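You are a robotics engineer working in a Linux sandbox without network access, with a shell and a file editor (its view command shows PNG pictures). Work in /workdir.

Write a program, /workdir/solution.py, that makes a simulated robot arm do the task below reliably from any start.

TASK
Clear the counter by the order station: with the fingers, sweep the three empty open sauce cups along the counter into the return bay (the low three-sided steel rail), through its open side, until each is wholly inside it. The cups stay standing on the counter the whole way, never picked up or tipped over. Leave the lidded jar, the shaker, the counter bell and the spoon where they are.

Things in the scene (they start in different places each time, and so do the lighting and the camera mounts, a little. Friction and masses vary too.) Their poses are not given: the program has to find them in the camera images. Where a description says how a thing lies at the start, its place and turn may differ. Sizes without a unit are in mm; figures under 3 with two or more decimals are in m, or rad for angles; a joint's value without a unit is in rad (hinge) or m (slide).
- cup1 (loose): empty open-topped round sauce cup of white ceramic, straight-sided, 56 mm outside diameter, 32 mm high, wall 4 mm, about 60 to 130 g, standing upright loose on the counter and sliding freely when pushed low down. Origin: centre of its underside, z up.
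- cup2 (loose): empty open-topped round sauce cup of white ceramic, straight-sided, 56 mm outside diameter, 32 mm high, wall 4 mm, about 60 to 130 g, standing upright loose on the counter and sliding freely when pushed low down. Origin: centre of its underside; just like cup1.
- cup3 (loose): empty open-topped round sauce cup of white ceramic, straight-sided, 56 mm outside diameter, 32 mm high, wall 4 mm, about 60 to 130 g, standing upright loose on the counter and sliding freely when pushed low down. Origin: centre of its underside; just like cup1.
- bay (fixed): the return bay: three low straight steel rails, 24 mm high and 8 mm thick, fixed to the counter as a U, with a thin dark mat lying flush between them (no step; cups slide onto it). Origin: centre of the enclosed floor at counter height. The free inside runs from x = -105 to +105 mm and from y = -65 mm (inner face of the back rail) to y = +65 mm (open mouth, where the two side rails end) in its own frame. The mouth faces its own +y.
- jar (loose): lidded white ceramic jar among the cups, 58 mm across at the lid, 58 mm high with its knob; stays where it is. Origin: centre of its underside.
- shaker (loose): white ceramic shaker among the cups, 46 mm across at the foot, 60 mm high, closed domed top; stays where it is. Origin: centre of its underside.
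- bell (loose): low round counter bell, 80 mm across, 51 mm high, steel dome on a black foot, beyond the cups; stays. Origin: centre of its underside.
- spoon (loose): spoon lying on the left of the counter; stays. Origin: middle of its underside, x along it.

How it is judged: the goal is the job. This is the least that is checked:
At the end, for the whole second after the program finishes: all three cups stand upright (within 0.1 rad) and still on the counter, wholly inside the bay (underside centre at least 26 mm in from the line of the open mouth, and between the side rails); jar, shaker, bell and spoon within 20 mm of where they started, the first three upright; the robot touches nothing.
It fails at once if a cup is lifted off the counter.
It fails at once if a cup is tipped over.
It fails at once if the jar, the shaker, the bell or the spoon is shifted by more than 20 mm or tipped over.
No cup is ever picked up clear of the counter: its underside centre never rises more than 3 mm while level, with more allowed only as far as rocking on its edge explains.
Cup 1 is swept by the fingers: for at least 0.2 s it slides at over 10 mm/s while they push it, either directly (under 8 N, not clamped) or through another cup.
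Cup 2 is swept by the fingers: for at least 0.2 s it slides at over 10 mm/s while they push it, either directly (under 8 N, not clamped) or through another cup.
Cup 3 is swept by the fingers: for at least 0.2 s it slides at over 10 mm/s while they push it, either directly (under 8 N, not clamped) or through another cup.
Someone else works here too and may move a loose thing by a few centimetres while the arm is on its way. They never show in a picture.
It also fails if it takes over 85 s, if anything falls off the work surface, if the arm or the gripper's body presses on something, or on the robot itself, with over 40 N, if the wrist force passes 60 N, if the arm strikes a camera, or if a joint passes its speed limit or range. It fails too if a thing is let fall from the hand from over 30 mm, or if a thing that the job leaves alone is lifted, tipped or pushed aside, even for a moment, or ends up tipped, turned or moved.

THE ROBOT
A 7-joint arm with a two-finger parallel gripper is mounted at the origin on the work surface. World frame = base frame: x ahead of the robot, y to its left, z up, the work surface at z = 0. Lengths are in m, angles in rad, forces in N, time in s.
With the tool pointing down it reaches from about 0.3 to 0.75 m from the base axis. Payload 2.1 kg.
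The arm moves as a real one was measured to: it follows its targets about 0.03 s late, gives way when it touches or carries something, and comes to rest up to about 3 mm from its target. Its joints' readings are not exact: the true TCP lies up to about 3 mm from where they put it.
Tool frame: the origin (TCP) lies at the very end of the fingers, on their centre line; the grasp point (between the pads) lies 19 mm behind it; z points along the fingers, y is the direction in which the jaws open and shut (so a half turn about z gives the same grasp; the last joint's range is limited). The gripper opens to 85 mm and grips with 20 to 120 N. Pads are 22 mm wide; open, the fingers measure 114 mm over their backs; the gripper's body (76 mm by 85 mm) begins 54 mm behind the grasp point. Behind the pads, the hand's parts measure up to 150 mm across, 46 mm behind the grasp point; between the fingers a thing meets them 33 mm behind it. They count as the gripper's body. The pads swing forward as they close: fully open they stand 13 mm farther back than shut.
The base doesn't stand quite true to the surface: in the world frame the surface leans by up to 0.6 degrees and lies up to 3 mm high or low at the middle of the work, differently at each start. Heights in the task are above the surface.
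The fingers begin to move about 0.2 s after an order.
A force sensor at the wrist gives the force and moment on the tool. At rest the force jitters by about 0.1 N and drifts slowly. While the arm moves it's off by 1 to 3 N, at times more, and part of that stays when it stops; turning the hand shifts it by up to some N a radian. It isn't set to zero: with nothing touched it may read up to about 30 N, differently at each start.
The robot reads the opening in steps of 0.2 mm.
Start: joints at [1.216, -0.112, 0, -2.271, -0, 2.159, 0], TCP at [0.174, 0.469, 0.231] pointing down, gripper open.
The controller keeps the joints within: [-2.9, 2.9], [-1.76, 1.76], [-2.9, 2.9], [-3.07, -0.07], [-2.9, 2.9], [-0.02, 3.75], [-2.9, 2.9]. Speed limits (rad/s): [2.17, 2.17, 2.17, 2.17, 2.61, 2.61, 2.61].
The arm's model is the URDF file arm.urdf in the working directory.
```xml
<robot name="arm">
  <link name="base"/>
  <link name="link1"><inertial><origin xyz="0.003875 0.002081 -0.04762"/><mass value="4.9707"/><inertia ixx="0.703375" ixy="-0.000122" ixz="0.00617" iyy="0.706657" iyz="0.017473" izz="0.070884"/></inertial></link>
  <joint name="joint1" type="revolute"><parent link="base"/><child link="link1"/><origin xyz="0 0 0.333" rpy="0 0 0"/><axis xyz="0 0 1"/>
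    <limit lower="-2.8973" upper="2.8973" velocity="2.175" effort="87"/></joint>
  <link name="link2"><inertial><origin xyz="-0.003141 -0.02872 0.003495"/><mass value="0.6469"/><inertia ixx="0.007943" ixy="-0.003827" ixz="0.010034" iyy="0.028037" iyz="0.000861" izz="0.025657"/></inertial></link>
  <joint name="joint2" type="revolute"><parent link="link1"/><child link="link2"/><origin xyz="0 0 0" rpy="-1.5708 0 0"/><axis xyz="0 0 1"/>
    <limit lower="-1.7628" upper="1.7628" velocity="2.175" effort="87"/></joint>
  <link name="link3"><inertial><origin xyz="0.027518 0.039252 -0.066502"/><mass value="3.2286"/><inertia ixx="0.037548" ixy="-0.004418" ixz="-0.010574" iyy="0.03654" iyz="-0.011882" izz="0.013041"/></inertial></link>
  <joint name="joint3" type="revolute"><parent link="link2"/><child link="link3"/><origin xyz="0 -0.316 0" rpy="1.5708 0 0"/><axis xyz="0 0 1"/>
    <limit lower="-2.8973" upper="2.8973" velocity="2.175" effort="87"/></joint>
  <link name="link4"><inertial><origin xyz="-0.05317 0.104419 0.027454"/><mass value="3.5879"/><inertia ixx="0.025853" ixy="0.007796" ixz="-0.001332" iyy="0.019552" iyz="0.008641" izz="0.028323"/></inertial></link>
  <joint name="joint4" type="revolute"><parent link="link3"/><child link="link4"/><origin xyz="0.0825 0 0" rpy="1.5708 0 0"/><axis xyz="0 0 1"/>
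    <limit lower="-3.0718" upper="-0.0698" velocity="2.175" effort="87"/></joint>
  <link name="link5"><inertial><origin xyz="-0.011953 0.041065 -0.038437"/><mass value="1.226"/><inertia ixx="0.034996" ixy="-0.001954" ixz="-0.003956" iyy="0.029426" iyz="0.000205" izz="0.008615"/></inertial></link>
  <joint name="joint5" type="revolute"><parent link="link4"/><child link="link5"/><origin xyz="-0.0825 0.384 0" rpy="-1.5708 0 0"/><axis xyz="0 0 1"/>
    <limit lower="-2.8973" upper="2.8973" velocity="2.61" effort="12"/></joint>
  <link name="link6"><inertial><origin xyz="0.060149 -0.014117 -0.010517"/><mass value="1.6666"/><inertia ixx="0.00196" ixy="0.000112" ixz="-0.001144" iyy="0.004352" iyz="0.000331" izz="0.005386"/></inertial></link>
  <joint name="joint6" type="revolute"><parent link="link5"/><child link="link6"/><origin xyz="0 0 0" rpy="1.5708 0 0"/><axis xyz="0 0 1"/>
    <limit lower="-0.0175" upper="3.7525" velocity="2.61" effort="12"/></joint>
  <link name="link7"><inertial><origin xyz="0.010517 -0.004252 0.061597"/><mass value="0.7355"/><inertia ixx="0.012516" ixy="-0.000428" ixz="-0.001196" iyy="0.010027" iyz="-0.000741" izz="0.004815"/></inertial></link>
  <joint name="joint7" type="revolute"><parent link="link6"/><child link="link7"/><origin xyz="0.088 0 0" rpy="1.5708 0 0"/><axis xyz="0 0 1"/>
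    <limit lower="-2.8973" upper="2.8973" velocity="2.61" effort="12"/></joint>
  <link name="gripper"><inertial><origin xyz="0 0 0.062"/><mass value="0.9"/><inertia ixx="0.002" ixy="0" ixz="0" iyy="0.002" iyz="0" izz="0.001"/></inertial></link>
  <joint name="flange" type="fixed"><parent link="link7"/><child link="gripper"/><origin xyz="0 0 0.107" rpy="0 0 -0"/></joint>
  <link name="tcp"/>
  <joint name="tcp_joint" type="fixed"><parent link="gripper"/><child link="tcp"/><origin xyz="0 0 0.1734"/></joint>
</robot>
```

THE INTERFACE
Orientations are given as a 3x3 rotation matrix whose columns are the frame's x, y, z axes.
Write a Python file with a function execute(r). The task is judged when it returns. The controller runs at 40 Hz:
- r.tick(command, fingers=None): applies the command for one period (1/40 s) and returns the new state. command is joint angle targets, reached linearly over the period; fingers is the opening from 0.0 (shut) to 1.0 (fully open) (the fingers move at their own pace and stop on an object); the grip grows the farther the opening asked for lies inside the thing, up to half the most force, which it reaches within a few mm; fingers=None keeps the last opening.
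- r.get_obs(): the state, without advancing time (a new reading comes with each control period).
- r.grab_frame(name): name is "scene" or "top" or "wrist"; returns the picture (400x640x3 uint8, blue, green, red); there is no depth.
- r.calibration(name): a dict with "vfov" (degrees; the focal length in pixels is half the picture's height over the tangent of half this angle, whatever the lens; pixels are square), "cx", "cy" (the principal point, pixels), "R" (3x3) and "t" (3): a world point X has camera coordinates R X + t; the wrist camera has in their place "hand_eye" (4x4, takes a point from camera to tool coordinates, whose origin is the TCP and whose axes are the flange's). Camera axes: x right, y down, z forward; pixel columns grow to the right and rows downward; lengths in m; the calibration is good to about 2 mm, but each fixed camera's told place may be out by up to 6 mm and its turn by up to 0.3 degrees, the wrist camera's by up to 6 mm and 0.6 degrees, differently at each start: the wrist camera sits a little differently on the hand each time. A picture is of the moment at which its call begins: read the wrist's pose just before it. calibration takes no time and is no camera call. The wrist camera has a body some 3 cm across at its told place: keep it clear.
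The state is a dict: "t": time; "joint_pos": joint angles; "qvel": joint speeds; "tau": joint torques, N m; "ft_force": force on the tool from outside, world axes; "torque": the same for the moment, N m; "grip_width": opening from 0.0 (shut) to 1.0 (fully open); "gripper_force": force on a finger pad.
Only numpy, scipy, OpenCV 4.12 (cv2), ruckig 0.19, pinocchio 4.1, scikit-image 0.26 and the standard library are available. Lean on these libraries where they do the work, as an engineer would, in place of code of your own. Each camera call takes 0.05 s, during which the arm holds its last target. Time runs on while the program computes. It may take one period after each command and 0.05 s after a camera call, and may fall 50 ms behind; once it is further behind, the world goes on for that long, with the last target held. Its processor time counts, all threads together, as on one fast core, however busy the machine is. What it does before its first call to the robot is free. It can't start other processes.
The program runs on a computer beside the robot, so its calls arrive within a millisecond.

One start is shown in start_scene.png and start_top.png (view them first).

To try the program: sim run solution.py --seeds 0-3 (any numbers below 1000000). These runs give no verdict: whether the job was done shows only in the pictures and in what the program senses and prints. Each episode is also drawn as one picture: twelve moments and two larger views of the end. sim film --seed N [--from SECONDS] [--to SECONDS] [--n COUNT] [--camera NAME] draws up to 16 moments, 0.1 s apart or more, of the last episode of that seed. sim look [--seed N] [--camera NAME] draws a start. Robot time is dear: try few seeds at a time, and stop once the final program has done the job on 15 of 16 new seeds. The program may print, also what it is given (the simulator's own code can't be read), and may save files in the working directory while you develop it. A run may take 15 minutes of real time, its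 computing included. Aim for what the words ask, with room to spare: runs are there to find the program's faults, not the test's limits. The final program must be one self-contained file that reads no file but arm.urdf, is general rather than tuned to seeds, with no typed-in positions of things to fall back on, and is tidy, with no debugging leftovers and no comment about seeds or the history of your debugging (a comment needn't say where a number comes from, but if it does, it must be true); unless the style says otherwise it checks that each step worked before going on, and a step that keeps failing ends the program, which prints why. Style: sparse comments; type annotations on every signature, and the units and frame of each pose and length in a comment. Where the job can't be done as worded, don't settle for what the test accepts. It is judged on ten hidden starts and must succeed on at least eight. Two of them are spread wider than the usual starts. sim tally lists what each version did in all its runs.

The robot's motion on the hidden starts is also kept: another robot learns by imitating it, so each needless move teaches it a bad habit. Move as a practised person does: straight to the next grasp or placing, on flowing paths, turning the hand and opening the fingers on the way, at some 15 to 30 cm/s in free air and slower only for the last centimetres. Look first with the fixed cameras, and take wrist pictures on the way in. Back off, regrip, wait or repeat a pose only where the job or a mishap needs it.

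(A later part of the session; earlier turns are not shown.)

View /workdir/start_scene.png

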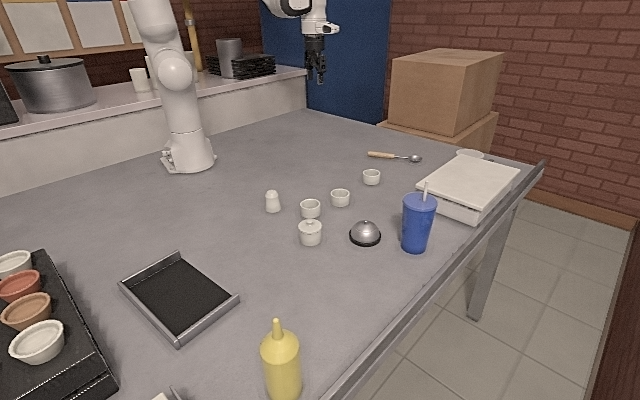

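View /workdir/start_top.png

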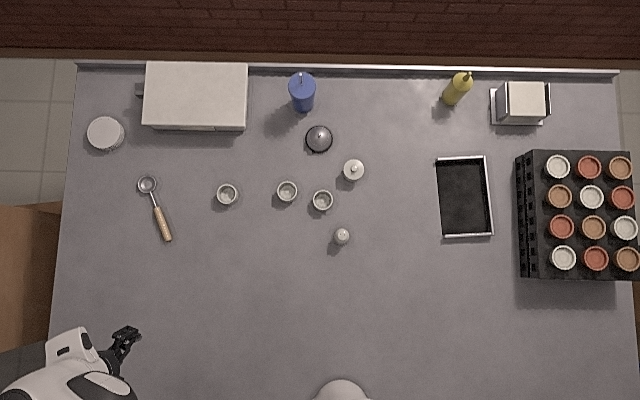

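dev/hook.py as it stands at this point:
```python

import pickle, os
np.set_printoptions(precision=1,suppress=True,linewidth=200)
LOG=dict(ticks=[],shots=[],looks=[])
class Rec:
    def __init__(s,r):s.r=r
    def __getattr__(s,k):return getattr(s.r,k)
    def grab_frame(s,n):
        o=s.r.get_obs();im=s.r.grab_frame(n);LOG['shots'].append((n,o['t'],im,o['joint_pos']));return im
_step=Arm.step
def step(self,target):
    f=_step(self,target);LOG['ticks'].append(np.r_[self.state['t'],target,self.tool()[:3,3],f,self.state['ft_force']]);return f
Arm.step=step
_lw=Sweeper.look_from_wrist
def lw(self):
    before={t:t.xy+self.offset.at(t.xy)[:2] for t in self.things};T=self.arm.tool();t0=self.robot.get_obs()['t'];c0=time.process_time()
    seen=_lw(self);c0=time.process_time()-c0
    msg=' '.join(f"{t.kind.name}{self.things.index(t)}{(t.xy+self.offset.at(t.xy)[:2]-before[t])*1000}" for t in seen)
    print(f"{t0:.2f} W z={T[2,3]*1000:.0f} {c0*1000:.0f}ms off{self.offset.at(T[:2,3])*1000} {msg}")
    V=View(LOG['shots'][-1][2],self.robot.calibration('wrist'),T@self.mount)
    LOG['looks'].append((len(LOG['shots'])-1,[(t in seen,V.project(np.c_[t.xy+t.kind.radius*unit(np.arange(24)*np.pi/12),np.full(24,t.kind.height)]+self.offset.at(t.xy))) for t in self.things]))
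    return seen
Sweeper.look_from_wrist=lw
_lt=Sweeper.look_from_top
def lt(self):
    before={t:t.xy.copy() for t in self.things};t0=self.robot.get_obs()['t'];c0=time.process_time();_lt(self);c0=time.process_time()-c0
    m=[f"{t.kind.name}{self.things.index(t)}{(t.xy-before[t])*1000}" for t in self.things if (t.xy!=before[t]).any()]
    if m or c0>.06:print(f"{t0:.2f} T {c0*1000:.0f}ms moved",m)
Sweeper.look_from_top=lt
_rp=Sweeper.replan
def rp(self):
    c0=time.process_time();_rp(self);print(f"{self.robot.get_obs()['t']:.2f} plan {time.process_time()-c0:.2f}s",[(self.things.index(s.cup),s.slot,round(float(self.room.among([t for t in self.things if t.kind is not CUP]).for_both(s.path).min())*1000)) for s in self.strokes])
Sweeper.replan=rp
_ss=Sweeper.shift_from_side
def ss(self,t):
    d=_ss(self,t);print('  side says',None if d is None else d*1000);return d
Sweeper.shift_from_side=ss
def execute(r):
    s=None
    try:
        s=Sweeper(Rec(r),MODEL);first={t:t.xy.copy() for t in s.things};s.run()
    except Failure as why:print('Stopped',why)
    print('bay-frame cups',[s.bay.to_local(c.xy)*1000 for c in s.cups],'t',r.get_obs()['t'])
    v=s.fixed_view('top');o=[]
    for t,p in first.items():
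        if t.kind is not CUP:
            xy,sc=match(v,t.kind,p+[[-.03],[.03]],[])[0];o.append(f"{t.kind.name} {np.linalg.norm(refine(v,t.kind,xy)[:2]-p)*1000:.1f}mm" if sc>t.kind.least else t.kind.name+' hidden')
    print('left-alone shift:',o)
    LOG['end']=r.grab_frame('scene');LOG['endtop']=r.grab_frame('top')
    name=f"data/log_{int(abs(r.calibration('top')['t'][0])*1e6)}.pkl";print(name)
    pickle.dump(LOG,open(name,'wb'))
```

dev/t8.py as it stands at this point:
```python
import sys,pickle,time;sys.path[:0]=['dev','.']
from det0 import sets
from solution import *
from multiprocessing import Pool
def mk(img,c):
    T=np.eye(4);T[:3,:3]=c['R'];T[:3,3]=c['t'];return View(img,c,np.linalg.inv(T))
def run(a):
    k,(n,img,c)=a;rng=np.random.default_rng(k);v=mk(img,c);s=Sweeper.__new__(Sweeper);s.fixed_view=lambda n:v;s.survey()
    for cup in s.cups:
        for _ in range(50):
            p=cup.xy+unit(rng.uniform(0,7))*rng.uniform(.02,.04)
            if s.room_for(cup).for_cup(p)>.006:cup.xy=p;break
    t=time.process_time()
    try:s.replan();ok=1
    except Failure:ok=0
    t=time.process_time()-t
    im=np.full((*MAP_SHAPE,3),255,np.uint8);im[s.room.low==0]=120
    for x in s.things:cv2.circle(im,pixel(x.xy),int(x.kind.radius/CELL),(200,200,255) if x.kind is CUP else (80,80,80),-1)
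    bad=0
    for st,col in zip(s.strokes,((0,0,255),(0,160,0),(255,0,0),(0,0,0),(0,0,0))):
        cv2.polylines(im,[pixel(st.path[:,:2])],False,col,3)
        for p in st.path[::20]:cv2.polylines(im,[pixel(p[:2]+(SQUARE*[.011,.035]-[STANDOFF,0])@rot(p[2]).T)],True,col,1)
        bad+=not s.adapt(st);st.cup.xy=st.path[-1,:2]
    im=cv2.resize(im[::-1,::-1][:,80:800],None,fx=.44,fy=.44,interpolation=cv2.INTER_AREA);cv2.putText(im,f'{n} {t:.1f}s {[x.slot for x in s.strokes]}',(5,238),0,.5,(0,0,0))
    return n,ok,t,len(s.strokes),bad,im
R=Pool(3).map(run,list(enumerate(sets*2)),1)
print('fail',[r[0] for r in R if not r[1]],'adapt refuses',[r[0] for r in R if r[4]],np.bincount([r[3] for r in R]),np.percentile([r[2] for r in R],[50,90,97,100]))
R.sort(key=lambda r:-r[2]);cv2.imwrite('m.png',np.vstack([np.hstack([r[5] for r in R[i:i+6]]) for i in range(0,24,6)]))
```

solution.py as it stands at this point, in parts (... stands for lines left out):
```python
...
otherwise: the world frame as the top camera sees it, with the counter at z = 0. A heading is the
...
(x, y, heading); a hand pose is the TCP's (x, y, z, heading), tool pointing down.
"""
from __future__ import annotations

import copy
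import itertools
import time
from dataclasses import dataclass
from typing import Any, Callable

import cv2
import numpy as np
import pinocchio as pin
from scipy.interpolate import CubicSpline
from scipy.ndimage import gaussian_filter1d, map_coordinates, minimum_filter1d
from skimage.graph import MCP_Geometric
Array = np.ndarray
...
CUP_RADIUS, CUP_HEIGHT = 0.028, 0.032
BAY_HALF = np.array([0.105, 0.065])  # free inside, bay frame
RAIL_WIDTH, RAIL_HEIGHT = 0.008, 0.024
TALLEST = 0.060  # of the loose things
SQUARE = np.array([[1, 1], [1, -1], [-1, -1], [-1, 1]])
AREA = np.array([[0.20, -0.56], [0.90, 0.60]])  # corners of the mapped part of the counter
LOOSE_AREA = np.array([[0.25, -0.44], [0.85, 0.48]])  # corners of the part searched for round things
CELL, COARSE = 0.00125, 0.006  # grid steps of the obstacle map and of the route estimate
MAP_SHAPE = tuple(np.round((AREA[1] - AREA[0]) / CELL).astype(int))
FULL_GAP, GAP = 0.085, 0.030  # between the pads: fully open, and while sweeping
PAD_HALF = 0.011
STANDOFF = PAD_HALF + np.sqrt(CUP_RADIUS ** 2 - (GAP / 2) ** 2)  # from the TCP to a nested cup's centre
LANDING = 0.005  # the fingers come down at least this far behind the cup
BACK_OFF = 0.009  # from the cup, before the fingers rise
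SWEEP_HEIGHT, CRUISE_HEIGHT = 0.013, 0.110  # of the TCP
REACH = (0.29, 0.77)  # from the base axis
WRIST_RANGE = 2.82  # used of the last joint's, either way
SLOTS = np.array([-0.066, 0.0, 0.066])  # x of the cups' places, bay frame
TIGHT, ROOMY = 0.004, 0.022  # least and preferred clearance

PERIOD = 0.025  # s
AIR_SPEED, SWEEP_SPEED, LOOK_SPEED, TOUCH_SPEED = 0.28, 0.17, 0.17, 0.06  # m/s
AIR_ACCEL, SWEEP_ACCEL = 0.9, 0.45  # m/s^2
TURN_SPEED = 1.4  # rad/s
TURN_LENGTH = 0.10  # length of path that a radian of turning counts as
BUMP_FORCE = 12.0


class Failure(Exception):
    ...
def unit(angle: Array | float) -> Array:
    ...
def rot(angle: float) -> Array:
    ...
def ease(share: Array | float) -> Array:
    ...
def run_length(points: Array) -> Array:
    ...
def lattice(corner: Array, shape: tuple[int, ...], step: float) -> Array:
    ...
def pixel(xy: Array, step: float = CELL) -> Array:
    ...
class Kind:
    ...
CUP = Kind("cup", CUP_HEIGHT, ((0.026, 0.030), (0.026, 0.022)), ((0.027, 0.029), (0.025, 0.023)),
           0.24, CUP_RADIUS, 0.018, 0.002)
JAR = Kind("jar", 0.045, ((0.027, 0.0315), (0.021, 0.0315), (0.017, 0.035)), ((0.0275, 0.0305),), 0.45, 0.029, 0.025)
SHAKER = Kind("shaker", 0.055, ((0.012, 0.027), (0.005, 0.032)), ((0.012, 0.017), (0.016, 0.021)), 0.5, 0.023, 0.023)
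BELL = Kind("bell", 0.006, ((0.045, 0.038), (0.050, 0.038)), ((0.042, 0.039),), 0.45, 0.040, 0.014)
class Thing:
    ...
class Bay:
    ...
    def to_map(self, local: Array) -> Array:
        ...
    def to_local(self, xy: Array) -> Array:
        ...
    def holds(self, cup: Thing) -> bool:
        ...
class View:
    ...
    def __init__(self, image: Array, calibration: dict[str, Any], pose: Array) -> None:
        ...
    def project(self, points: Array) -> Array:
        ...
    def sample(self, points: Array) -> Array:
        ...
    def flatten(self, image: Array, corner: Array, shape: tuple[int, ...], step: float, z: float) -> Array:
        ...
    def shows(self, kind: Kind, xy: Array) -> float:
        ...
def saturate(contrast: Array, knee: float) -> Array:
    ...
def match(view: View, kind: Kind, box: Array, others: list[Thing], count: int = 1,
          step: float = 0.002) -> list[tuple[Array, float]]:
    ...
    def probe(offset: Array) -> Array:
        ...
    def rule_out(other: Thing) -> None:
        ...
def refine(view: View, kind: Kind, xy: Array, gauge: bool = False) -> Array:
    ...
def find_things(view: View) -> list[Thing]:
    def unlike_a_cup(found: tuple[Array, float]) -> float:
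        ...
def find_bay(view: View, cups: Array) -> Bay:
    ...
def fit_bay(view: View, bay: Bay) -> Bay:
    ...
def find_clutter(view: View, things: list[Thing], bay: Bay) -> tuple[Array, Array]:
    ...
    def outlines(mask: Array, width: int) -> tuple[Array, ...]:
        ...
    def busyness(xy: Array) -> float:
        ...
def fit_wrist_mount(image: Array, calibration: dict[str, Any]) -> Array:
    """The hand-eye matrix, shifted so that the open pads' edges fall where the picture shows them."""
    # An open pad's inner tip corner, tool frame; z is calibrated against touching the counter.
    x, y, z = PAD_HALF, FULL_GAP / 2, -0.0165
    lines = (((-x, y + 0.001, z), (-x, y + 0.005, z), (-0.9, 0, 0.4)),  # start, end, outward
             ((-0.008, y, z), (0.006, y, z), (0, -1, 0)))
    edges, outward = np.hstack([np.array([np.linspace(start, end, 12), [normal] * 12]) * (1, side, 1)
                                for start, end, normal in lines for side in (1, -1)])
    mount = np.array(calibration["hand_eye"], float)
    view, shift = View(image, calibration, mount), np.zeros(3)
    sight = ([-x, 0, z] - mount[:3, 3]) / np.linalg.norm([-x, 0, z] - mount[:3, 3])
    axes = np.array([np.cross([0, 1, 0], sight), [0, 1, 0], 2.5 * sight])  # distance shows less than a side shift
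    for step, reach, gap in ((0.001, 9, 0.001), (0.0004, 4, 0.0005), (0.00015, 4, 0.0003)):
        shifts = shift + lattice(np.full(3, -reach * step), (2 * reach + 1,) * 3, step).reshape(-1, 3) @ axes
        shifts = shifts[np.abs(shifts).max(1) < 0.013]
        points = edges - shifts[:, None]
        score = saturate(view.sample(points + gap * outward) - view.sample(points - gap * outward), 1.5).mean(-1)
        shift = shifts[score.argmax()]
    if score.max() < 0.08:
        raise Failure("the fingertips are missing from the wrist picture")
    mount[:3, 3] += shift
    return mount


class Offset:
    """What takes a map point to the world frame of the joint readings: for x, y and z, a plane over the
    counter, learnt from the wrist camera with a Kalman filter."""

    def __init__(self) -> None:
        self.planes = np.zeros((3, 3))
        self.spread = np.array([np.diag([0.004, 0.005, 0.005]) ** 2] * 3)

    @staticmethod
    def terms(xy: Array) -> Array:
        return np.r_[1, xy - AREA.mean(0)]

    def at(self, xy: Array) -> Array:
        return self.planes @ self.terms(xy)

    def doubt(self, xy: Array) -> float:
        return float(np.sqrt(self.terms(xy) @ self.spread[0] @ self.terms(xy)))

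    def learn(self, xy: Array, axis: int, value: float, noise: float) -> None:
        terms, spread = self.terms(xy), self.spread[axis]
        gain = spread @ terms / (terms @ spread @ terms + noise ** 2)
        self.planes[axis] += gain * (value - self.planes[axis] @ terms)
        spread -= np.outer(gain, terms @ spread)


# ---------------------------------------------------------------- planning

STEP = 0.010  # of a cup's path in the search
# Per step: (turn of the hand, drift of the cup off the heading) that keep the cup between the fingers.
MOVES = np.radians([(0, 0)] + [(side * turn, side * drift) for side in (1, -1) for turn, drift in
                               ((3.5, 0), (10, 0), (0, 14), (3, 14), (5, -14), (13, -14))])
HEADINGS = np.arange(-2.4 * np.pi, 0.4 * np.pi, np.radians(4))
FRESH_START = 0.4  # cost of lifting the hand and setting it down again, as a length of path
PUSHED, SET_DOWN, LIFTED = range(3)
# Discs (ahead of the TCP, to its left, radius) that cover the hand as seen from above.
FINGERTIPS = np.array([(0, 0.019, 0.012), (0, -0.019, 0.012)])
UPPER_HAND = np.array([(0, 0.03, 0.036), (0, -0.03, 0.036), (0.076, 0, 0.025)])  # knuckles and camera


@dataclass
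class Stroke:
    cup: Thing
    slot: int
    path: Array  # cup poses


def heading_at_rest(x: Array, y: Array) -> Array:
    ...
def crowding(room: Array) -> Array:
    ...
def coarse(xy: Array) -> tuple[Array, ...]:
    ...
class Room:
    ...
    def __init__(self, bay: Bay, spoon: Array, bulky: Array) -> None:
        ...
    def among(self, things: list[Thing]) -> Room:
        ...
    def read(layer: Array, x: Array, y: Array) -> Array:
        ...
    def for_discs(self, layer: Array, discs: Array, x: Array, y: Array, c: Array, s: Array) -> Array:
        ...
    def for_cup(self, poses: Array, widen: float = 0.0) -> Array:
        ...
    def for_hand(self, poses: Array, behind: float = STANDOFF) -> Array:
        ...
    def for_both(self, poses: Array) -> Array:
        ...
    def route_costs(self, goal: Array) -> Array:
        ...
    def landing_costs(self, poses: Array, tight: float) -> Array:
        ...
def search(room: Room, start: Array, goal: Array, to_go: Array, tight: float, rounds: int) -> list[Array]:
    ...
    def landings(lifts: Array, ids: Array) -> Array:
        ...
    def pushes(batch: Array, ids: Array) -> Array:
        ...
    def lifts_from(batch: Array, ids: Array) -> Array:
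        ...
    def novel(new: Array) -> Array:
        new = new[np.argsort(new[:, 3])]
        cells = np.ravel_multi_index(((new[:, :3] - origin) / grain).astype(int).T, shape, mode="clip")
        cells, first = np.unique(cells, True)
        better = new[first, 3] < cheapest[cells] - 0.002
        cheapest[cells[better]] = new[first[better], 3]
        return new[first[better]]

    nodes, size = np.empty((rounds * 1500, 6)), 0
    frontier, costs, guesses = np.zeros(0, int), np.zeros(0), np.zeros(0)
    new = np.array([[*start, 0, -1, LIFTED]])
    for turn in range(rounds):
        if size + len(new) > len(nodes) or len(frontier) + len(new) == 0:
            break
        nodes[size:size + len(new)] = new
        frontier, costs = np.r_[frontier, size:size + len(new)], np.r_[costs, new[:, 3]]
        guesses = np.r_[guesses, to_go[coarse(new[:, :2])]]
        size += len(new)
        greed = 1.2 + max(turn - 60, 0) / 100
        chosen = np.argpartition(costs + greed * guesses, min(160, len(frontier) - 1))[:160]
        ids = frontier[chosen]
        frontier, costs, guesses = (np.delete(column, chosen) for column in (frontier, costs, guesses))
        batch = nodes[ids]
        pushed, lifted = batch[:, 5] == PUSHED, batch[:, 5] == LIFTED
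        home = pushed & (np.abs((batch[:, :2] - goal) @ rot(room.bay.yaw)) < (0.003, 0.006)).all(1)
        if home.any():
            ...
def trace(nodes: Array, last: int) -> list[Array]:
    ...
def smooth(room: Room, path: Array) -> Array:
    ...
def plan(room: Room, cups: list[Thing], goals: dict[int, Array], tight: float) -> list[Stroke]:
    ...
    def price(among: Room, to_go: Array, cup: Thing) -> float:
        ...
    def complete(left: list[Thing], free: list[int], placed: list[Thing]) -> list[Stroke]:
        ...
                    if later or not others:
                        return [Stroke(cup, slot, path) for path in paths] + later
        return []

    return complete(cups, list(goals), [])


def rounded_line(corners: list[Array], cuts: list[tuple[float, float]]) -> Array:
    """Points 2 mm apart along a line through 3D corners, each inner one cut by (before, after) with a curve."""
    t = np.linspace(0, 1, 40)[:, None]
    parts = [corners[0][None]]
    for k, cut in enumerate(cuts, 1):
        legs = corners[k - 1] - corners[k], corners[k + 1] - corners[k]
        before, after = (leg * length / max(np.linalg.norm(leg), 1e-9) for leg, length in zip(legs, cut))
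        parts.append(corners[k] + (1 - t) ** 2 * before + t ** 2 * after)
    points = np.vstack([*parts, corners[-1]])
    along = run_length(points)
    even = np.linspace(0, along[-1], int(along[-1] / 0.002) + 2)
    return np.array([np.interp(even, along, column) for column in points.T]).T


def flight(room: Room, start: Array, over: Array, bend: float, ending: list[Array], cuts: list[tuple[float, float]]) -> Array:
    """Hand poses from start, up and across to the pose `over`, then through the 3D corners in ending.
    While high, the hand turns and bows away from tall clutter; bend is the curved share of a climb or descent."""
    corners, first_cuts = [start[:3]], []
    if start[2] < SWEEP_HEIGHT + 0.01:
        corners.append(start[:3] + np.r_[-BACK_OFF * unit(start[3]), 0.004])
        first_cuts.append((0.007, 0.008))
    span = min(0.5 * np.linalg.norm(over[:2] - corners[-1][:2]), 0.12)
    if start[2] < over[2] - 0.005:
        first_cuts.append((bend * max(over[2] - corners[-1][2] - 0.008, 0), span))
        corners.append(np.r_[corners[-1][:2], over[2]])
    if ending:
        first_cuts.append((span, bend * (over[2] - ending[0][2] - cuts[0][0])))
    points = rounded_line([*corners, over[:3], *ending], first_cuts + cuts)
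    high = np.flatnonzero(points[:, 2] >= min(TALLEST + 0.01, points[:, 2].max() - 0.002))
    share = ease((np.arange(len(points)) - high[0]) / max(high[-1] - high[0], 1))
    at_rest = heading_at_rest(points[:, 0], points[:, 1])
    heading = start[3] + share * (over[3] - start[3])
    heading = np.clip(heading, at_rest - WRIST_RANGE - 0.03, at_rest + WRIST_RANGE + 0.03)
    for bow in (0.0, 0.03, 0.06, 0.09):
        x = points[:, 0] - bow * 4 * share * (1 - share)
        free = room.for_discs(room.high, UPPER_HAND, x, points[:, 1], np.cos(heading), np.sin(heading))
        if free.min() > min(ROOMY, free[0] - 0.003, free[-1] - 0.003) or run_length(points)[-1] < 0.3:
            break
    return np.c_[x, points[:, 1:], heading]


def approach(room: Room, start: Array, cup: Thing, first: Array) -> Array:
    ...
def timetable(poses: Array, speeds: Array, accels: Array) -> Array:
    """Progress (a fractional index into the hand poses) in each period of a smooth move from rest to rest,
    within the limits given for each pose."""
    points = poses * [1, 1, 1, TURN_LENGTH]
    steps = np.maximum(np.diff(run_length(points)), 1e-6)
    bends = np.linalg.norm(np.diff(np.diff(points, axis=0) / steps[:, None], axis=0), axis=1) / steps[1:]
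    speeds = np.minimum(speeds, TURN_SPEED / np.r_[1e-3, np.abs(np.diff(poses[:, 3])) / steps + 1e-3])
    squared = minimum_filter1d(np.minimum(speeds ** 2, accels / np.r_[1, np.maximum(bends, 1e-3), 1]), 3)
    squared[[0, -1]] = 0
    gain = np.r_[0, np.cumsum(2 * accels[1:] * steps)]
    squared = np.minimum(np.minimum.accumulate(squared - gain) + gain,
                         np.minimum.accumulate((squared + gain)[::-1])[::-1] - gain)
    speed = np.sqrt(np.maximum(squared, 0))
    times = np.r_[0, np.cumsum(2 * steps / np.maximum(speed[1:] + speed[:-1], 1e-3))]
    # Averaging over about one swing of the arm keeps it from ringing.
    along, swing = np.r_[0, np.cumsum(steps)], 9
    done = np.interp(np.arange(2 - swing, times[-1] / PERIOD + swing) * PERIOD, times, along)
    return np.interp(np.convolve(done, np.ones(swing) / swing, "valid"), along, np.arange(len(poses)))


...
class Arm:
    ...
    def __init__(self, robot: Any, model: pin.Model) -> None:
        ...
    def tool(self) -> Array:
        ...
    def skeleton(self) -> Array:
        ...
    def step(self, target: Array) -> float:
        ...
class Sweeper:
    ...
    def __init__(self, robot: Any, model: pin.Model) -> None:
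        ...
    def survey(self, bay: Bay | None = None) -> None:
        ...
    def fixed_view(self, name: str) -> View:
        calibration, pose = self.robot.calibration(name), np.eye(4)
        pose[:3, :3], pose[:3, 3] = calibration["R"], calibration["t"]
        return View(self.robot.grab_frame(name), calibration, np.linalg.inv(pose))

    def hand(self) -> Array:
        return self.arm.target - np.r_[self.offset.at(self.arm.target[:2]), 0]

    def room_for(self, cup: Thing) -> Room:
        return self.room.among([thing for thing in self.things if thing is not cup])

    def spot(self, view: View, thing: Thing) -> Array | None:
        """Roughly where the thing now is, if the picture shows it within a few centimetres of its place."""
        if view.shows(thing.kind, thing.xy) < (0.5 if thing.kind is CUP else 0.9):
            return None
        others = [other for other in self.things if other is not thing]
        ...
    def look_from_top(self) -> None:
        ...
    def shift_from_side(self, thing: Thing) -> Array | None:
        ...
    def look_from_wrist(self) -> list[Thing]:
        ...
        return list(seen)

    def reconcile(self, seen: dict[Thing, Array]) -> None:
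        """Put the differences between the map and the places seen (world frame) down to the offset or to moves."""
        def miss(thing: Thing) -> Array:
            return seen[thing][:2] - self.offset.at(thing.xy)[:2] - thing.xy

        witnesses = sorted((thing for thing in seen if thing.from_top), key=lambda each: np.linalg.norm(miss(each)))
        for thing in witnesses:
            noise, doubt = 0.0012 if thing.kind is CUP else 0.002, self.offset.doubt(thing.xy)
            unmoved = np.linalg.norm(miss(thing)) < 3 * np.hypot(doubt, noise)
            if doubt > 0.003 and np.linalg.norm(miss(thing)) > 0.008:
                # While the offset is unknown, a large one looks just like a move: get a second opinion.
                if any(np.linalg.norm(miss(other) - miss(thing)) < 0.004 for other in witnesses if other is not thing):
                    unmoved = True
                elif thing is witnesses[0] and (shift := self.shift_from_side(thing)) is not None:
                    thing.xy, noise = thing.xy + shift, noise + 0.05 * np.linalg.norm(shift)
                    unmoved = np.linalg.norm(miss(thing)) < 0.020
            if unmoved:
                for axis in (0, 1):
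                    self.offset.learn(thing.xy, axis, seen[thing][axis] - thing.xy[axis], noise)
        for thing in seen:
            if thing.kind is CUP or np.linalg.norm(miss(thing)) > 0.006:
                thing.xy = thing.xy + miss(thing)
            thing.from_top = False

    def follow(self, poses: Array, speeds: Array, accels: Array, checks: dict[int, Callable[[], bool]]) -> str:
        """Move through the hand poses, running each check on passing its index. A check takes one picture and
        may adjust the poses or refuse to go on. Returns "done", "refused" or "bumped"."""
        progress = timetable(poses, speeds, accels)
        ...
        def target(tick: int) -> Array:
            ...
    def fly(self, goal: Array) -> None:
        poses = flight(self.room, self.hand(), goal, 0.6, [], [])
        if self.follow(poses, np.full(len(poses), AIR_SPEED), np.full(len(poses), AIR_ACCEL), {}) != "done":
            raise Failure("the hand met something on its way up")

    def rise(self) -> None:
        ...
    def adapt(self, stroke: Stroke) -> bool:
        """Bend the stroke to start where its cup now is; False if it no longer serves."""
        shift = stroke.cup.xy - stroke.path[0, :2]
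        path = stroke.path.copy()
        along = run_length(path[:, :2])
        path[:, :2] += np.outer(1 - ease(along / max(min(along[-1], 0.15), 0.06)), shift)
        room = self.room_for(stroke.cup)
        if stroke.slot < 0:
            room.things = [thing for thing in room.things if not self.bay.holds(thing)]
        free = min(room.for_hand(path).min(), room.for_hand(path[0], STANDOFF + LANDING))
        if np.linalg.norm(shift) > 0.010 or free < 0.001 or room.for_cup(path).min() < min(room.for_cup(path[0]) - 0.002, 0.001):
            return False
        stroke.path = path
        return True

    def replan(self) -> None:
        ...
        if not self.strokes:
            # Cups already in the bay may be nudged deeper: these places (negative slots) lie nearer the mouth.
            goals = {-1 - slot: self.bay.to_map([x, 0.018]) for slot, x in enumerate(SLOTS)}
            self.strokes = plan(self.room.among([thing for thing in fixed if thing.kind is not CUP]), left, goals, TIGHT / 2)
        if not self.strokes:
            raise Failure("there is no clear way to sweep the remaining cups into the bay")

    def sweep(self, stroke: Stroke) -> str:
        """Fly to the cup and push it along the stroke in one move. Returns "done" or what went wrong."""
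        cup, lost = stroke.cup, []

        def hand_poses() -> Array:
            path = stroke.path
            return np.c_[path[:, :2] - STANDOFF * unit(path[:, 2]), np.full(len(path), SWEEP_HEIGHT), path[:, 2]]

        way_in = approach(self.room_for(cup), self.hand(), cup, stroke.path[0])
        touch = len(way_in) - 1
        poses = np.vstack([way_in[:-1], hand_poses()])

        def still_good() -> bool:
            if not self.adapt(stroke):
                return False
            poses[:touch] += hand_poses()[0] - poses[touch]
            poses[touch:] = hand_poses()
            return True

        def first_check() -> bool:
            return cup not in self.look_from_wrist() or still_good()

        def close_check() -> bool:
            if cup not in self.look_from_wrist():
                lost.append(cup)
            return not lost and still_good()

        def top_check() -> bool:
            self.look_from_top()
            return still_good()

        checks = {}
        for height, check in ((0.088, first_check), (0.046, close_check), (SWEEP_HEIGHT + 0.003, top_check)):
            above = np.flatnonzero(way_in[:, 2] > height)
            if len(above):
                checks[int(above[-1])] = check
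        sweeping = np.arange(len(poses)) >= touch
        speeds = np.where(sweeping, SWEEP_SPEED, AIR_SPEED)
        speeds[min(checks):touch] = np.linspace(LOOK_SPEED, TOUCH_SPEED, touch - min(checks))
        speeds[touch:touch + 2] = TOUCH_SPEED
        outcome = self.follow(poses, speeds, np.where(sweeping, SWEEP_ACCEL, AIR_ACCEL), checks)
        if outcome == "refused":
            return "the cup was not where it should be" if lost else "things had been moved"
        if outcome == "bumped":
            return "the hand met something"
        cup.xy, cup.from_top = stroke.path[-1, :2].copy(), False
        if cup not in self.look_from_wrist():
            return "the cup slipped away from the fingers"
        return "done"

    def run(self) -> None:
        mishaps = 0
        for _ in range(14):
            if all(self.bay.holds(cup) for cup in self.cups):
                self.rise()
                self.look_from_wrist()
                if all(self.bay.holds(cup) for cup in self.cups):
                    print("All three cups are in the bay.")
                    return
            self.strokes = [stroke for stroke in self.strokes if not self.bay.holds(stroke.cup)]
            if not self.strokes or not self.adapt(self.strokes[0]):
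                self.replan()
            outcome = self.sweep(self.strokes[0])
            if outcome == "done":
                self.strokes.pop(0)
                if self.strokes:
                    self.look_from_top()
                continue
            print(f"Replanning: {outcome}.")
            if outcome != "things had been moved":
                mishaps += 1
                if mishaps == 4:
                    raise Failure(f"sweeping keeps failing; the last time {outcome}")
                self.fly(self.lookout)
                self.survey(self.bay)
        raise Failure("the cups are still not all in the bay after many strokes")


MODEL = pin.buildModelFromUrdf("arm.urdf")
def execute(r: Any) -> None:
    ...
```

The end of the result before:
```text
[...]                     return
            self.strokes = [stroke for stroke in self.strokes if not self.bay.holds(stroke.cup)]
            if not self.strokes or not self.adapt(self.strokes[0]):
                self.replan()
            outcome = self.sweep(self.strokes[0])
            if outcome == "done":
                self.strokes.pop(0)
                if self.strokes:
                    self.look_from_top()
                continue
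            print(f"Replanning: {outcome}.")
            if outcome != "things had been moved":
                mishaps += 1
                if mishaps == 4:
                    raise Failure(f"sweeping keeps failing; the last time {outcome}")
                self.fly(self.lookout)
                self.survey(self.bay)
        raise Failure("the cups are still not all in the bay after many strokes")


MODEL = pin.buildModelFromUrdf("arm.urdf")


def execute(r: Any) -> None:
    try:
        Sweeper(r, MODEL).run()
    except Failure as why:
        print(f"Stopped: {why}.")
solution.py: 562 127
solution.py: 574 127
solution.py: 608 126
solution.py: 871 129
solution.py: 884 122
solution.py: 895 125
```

```bash
cd /workdir; python3 - <<'E'
s=open('solution.py').read()
def rep(a,b):
    global s
    assert s.count(a)==1,(a,s.count(a));s=s.replace(a,b)
def between(a,b,new):
    global s
    i=s.index(a);j=s.index(b,i);s=s[:i]+new+s[j:]
rep("np.diag([0.004, 0.005, 0.005])","np.diag([0.0045, 0.005, 0.005])")
between("        witnesses = sorted(","        for thing in seen:\n",'''        witnesses = sorted((thing for thing in seen if thing.from_top), key=lambda each: np.linalg.norm(miss(each)))
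        for thing in witnesses:
            noise, doubt = 0.0012 if thing.kind is CUP else 0.002, self.offset.doubt(thing.xy)
            bound = 3 * np.hypot(doubt, noise)
            if doubt > 0.003 and np.linalg.norm(miss(thing)) > 0.008:
                # While the offset is unknown, a large one looks just like a move: get a second opinion
                # from another thing or the scene camera, or else split the difference.
                bound = 0.020
                if all(np.linalg.norm(miss(other) - miss(thing)) > 0.004 for other in witnesses if other is not thing):
                    shift = self.shift_from_side(thing) if thing is witnesses[0] else None
                    if shift is None:
                        noise = np.interp(np.linalg.norm(miss(thing)), (0.010, 0.020), (noise, 0.008))
                    else:
                        thing.xy, noise = thing.xy + shift, noise + 0.05 * np.linalg.norm(shift)
            if np.linalg.norm(miss(thing)) < bound:
                for axis in (0, 1):
                    self.offset.learn(thing.xy, axis, seen[thing][axis] - thing.xy[axis], noise)
''')
rep('''    slot: int
    path: Array  # cup poses
''','''    goal: Array  # where the cup is to end up, after this stroke or a later one
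    path: Array  # cup poses
    nudging: bool = False  # may push the cups in the bay aside
''')
rep("SLOTS = np.array([-0.066, 0.0, 0.066])  # x of the cups' places, bay frame\n",'''# Places for the cups, bay frame: a row, and a tighter pack for when the row cannot be filled.
ROW = np.array([(-0.066, 0.0), (0.0, 0.0), (0.066, 0.0)])
BACK_ROW, FRONT_ROW = ROW - (0, 0.026), np.array([(-0.033, 0.020), (0.033, 0.020)])
''')
rep("        home = pushed & (np.abs((batch[:, :2] - goal) @ rot(room.bay.yaw)) < (0.003, 0.006)).all(1)\n",
"        home = pushed & (np.abs((batch[:, :2] - goal) @ rot(room.bay.yaw) + (0, 0.003)) < (0.003, 0.006)).all(1)\n")
rep("for turn in range(rounds):","for spent in range(rounds):");rep("max(turn - 60, 0)","max(spent - 60, 0)")
between("def plan(","def rounded_line",'''def plan(room: Room, cups: list[Thing], goals: Array, tight: float, seconds: float) -> list[Stroke]:
    """Strokes that take each cup to one of the goals, or none. A cup that blocks another goes first."""
    heading = (room.bay.yaw - np.pi / 2) % (2 * np.pi) - 2 * np.pi
    deadline = time.process_time() + seconds

    def price(among: Room, to_go: Array, cup: Thing) -> float:
        """Rough cost of setting the hand down behind the cup and pushing it home."""
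        poses, ahead = np.c_[np.tile(cup.xy, (len(HEADINGS), 1)), HEADINGS], cup.xy + 0.03 * unit(HEADINGS)
        onward = to_go[coarse(ahead)] + 0.03 * (crowding(among.for_cup(ahead)) + np.abs(HEADINGS - heading))
        return min(float((among.landing_costs(poses, tight) + onward).min()), 9.0)

    def complete(left: list[Thing], free: list[int], placed: list[Thing]) -> list[Stroke]:
        options = []
        for cup, slot in itertools.product(left, free):
            others, spare = [c for c in left if c is not cup], [s for s in free if s != slot]
            among = room.among(room.things + placed + others)
            to_go = among.route_costs(goals[slot])
            rest = min(sum(alone[pair] for pair in zip(others, slots))
                       for slots in itertools.permutations(spare, len(others)))
            options.append((price(among, to_go, cup) + 1.03 * rest, cup, slot, others, spare, among, to_go))
        options.sort(key=lambda option: option[0])
        for rounds, count in ((260, 3), (700, len(options))):
            for option in options[:count]:
                _, cup, slot, others, spare, among, to_go = option
                if time.process_time() > deadline:
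                    return []
                paths = search(among, np.r_[cup.xy, heading], goals[slot], to_go, tight, rounds)
                if paths:
                    options = [each for each in options if each is not option]
                    later = complete(others, spare, placed + [Thing(CUP, paths[-1][-1, :2])]) if others else []
                    if later or not others:
                        return [Stroke(cup, goals[slot], path) for path in paths] + later
        return []

    goals = goals[(room.for_cup(goals) > tight) & (np.linalg.norm(goals, axis=1) < REACH[1] + 0.015)]
    if len(goals) < len(cups):
        return []
    routes = [room.route_costs(goal) for goal in goals]
    alone = {(cup, slot): price(room, route, cup) for cup in cups for slot, route in enumerate(routes)}
    return complete(cups, list(range(len(goals))), [])


''')
rep("def flight(room: Room, start: Array, over: Array, bend: float, ending: list[Array], cuts: list[tuple[float, float]]) -> Array:","def flight(room: Room, start: Array, over: Array, bend: float, ending: list[Array],\n           cuts: list[tuple[float, float]]) -> Array:")
rep('''    def room_for(self, cup: Thing) -> Room:
        return self.room.among([thing for thing in self.things if thing is not cup])
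''','''    def room_for(self, cup: Thing, nudging: bool = False) -> Room:
        return self.room.among([thing for thing in self.things
                                if thing is not cup and not (nudging and thing.kind is CUP and self.bay.holds(thing))])
''')
between("        room = self.room_for(stroke.cup)\n        if stroke.slot","    def sweep(",'''        room = self.room_for(stroke.cup, stroke.nudging)
        for_hand = min(room.for_hand(path).min(), room.for_hand(path[0], STANDOFF + LANDING))
        for_cup = room.for_cup(path)
        if np.linalg.norm(shift) > 0.010 or for_hand < 0.001 or for_cup.min() < min(for_cup[0] - 0.002, 0.001):
            return False
        stroke.path = path
        return True

    def reroute(self, stroke: Stroke) -> list[Stroke]:
        """All the strokes, with a new way to the same goal for this stroke's cup; none if that is not easily found."""
        cup, room = stroke.cup, self.room_for(stroke.cup, stroke.nudging)
        paths = search(room, np.r_[cup.xy, self.hand()[3]], stroke.goal, room.route_costs(stroke.goal), TIGHT, 160)
        later = [other for other in self.strokes if other.cup is not cup]
        return [replace(stroke, path=path) for path in paths] + later if paths else []

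    def plan_afresh(self) -> list[Stroke]:
        """Strokes that fill the row or, failing that, pack one more cup in with less clearance."""
        left = [cup for cup in self.cups if not self.bay.holds(cup)]
        room = self.room.among([thing for thing in self.things if thing not in left])
        if strokes := plan(room, left, self.bay.to_map(ROW), TIGHT, 6):
            return strokes
        for (places, nudging), cup in itertools.product(((BACK_ROW, False), (FRONT_ROW, True)), left):
            if strokes := plan(self.room_for(cup, nudging), [cup], self.bay.to_map(places), TIGHT / 2, 1):
                return [replace(stroke, nudging=nudging) for stroke in strokes]
        raise Failure("there is no clear way to sweep the remaining cups into the bay")

''')
rep('''            if not self.strokes or not self.adapt(self.strokes[0]):
                self.replan()
''','''            if self.strokes and not self.adapt(self.strokes[0]):
                self.strokes = self.reroute(self.strokes[0])
            self.strokes = self.strokes or self.plan_afresh()
''')
rep("from dataclasses import dataclass\n","from dataclasses import dataclass, replace\n")
rep('''    squared = minimum_filter1d(''','''    speeds = np.minimum(speeds, np.interp(np.hypot(*poses[:, :2].T), (0.69, REACH[1]), (AIR_SPEED, STRETCHED_SPEED)))
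    squared = minimum_filter1d(''')
rep("AIR_ACCEL, SWEEP_ACCEL = 0.9","STRETCHED_SPEED = 0.13  # m/s at full reach, where the elbow turns fast\nAIR_ACCEL, SWEEP_ACCEL = 0.9")
rep('raise Failure("the hand met something on its way up")','raise Failure("the hand met something in the air")')
open('solution.py','w').write(s)
s=open('dev/hook.py').read()
between("_rp=Sweeper.replan","_ss=",'''def wrap(name):
    f=getattr(Sweeper,name)
    def g(self,*a):
        c0=time.process_time();o=f(self,*a);print(f"{self.robot.get_obs()['t']:.2f} {name} {time.process_time()-c0:.2f}s",[(self.things.index(s.cup),round(self.bay.to_local(s.goal)[0]*1000),round(float(self.room.among([t for t in self.things if t.kind is not CUP]).for_both(s.path).min())*1000)) for s in o]);return o
    setattr(Sweeper,name,g)
wrap('reroute');wrap('plan_afresh')
''')
open('dev/hook.py','w').write(s)
E
sed -i 's/try:s.replan();ok=1/try:s.strokes=s.plan_afresh();ok=1/; s/ {\[x.slot for x in s.strokes\]}//' dev/t8.py
cat > dev/fault.py <<'E'

_plan=plan
def plan(room,cups,goals,tight,seconds):
    if tight==TIGHT:return []
    return _plan(room,cups,goals[:2],tight,seconds)
E
awk 'length>120{print FILENAME": "FNR" "length}' solution.py; export OMP_NUM_THREADS=1 OPENBLAS_NUM_THREADS=1; python3 dev/t8.py
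cat solution.py dev/hook.py dev/fault.py > dev/dbg3.py; sim run dev/dbg3.py --seeds 116
```

```text
fail [] adapt refuses [] [  0   2   0 253   9] [0.59912181 0.8529902  1.06226018 4.96606659]
seed 116: ran (19.89 s, 0.12 s of it while the program computed)
  peaks (forces smoothed over 0.04 s; joint_speed as a share of its limit): {'wrist_N': 3.35, 'joint_speed': 0.48}
  printed:
    0.21 plan_afresh 0.16s [(2, 0, 8)]
      side says None
    2.31 W z=90 54ms off[ 3.  -8.   0.8] cup2[  4.7 -12.4]
    2.68 W z=50 21ms off[ 3.  -8.   0.8] cup2[-0.4  0.8]
    7.13 W z=13 20ms off[ 2.8 -7.5  2.3] cup2[-0.8 -2.1]
    7.18 plan_afresh 0.09s [(3, -66, 12)]
    8.56 W z=92 18ms off[ 2.2 -9.9  1.6] cup3[-0.8 -2.7]
    8.91 W z=48 15ms off[ 2.2 -9.9  1.3] cup3[ 0.9 -0.7]
    10.91 W z=15 36ms off[ 2.1 -9.8  2. ] cup2[2.4 1.6] cup3[-1.6 -1.1]
    11.02 plan_afresh 0.21s [(4, -33, 14)]
    13.34 W z=90 24ms off[ 2.6 -9.6  1.4] cup4[0.2 0.7]
    13.72 W z=48 33ms off[ 2.7 -9.6  1.3] cup4[-0.3 -1.2]
    17.39 W z=15 26ms off[ 2.1 -9.8  1.8] cup2[ 0.  -0.4] cup3[-0.7 -0.8] cup4[-1.2 -0.9]
    18.39 W z=111 61ms off[ 2.2 -9.8  2. ] cup2[-0.3 -0.4] cup3[ 0.2 -0.3] cup4[-0.4 -0.1]
    All three cups are in the bay.
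    bay-frame cups [array([  3.2, -26.3]), array([-67.8, -24.8]), array([-32.1,  19.2])] t 18.4417
    left-alone shift: ['bell 0.0mm', 'jar 0.0mm', 'shaker 0.0mm']
    data/log_118897.pkl
seed 116 drawn, picture: /workdir/pics/film_27_116.png
1 run
```

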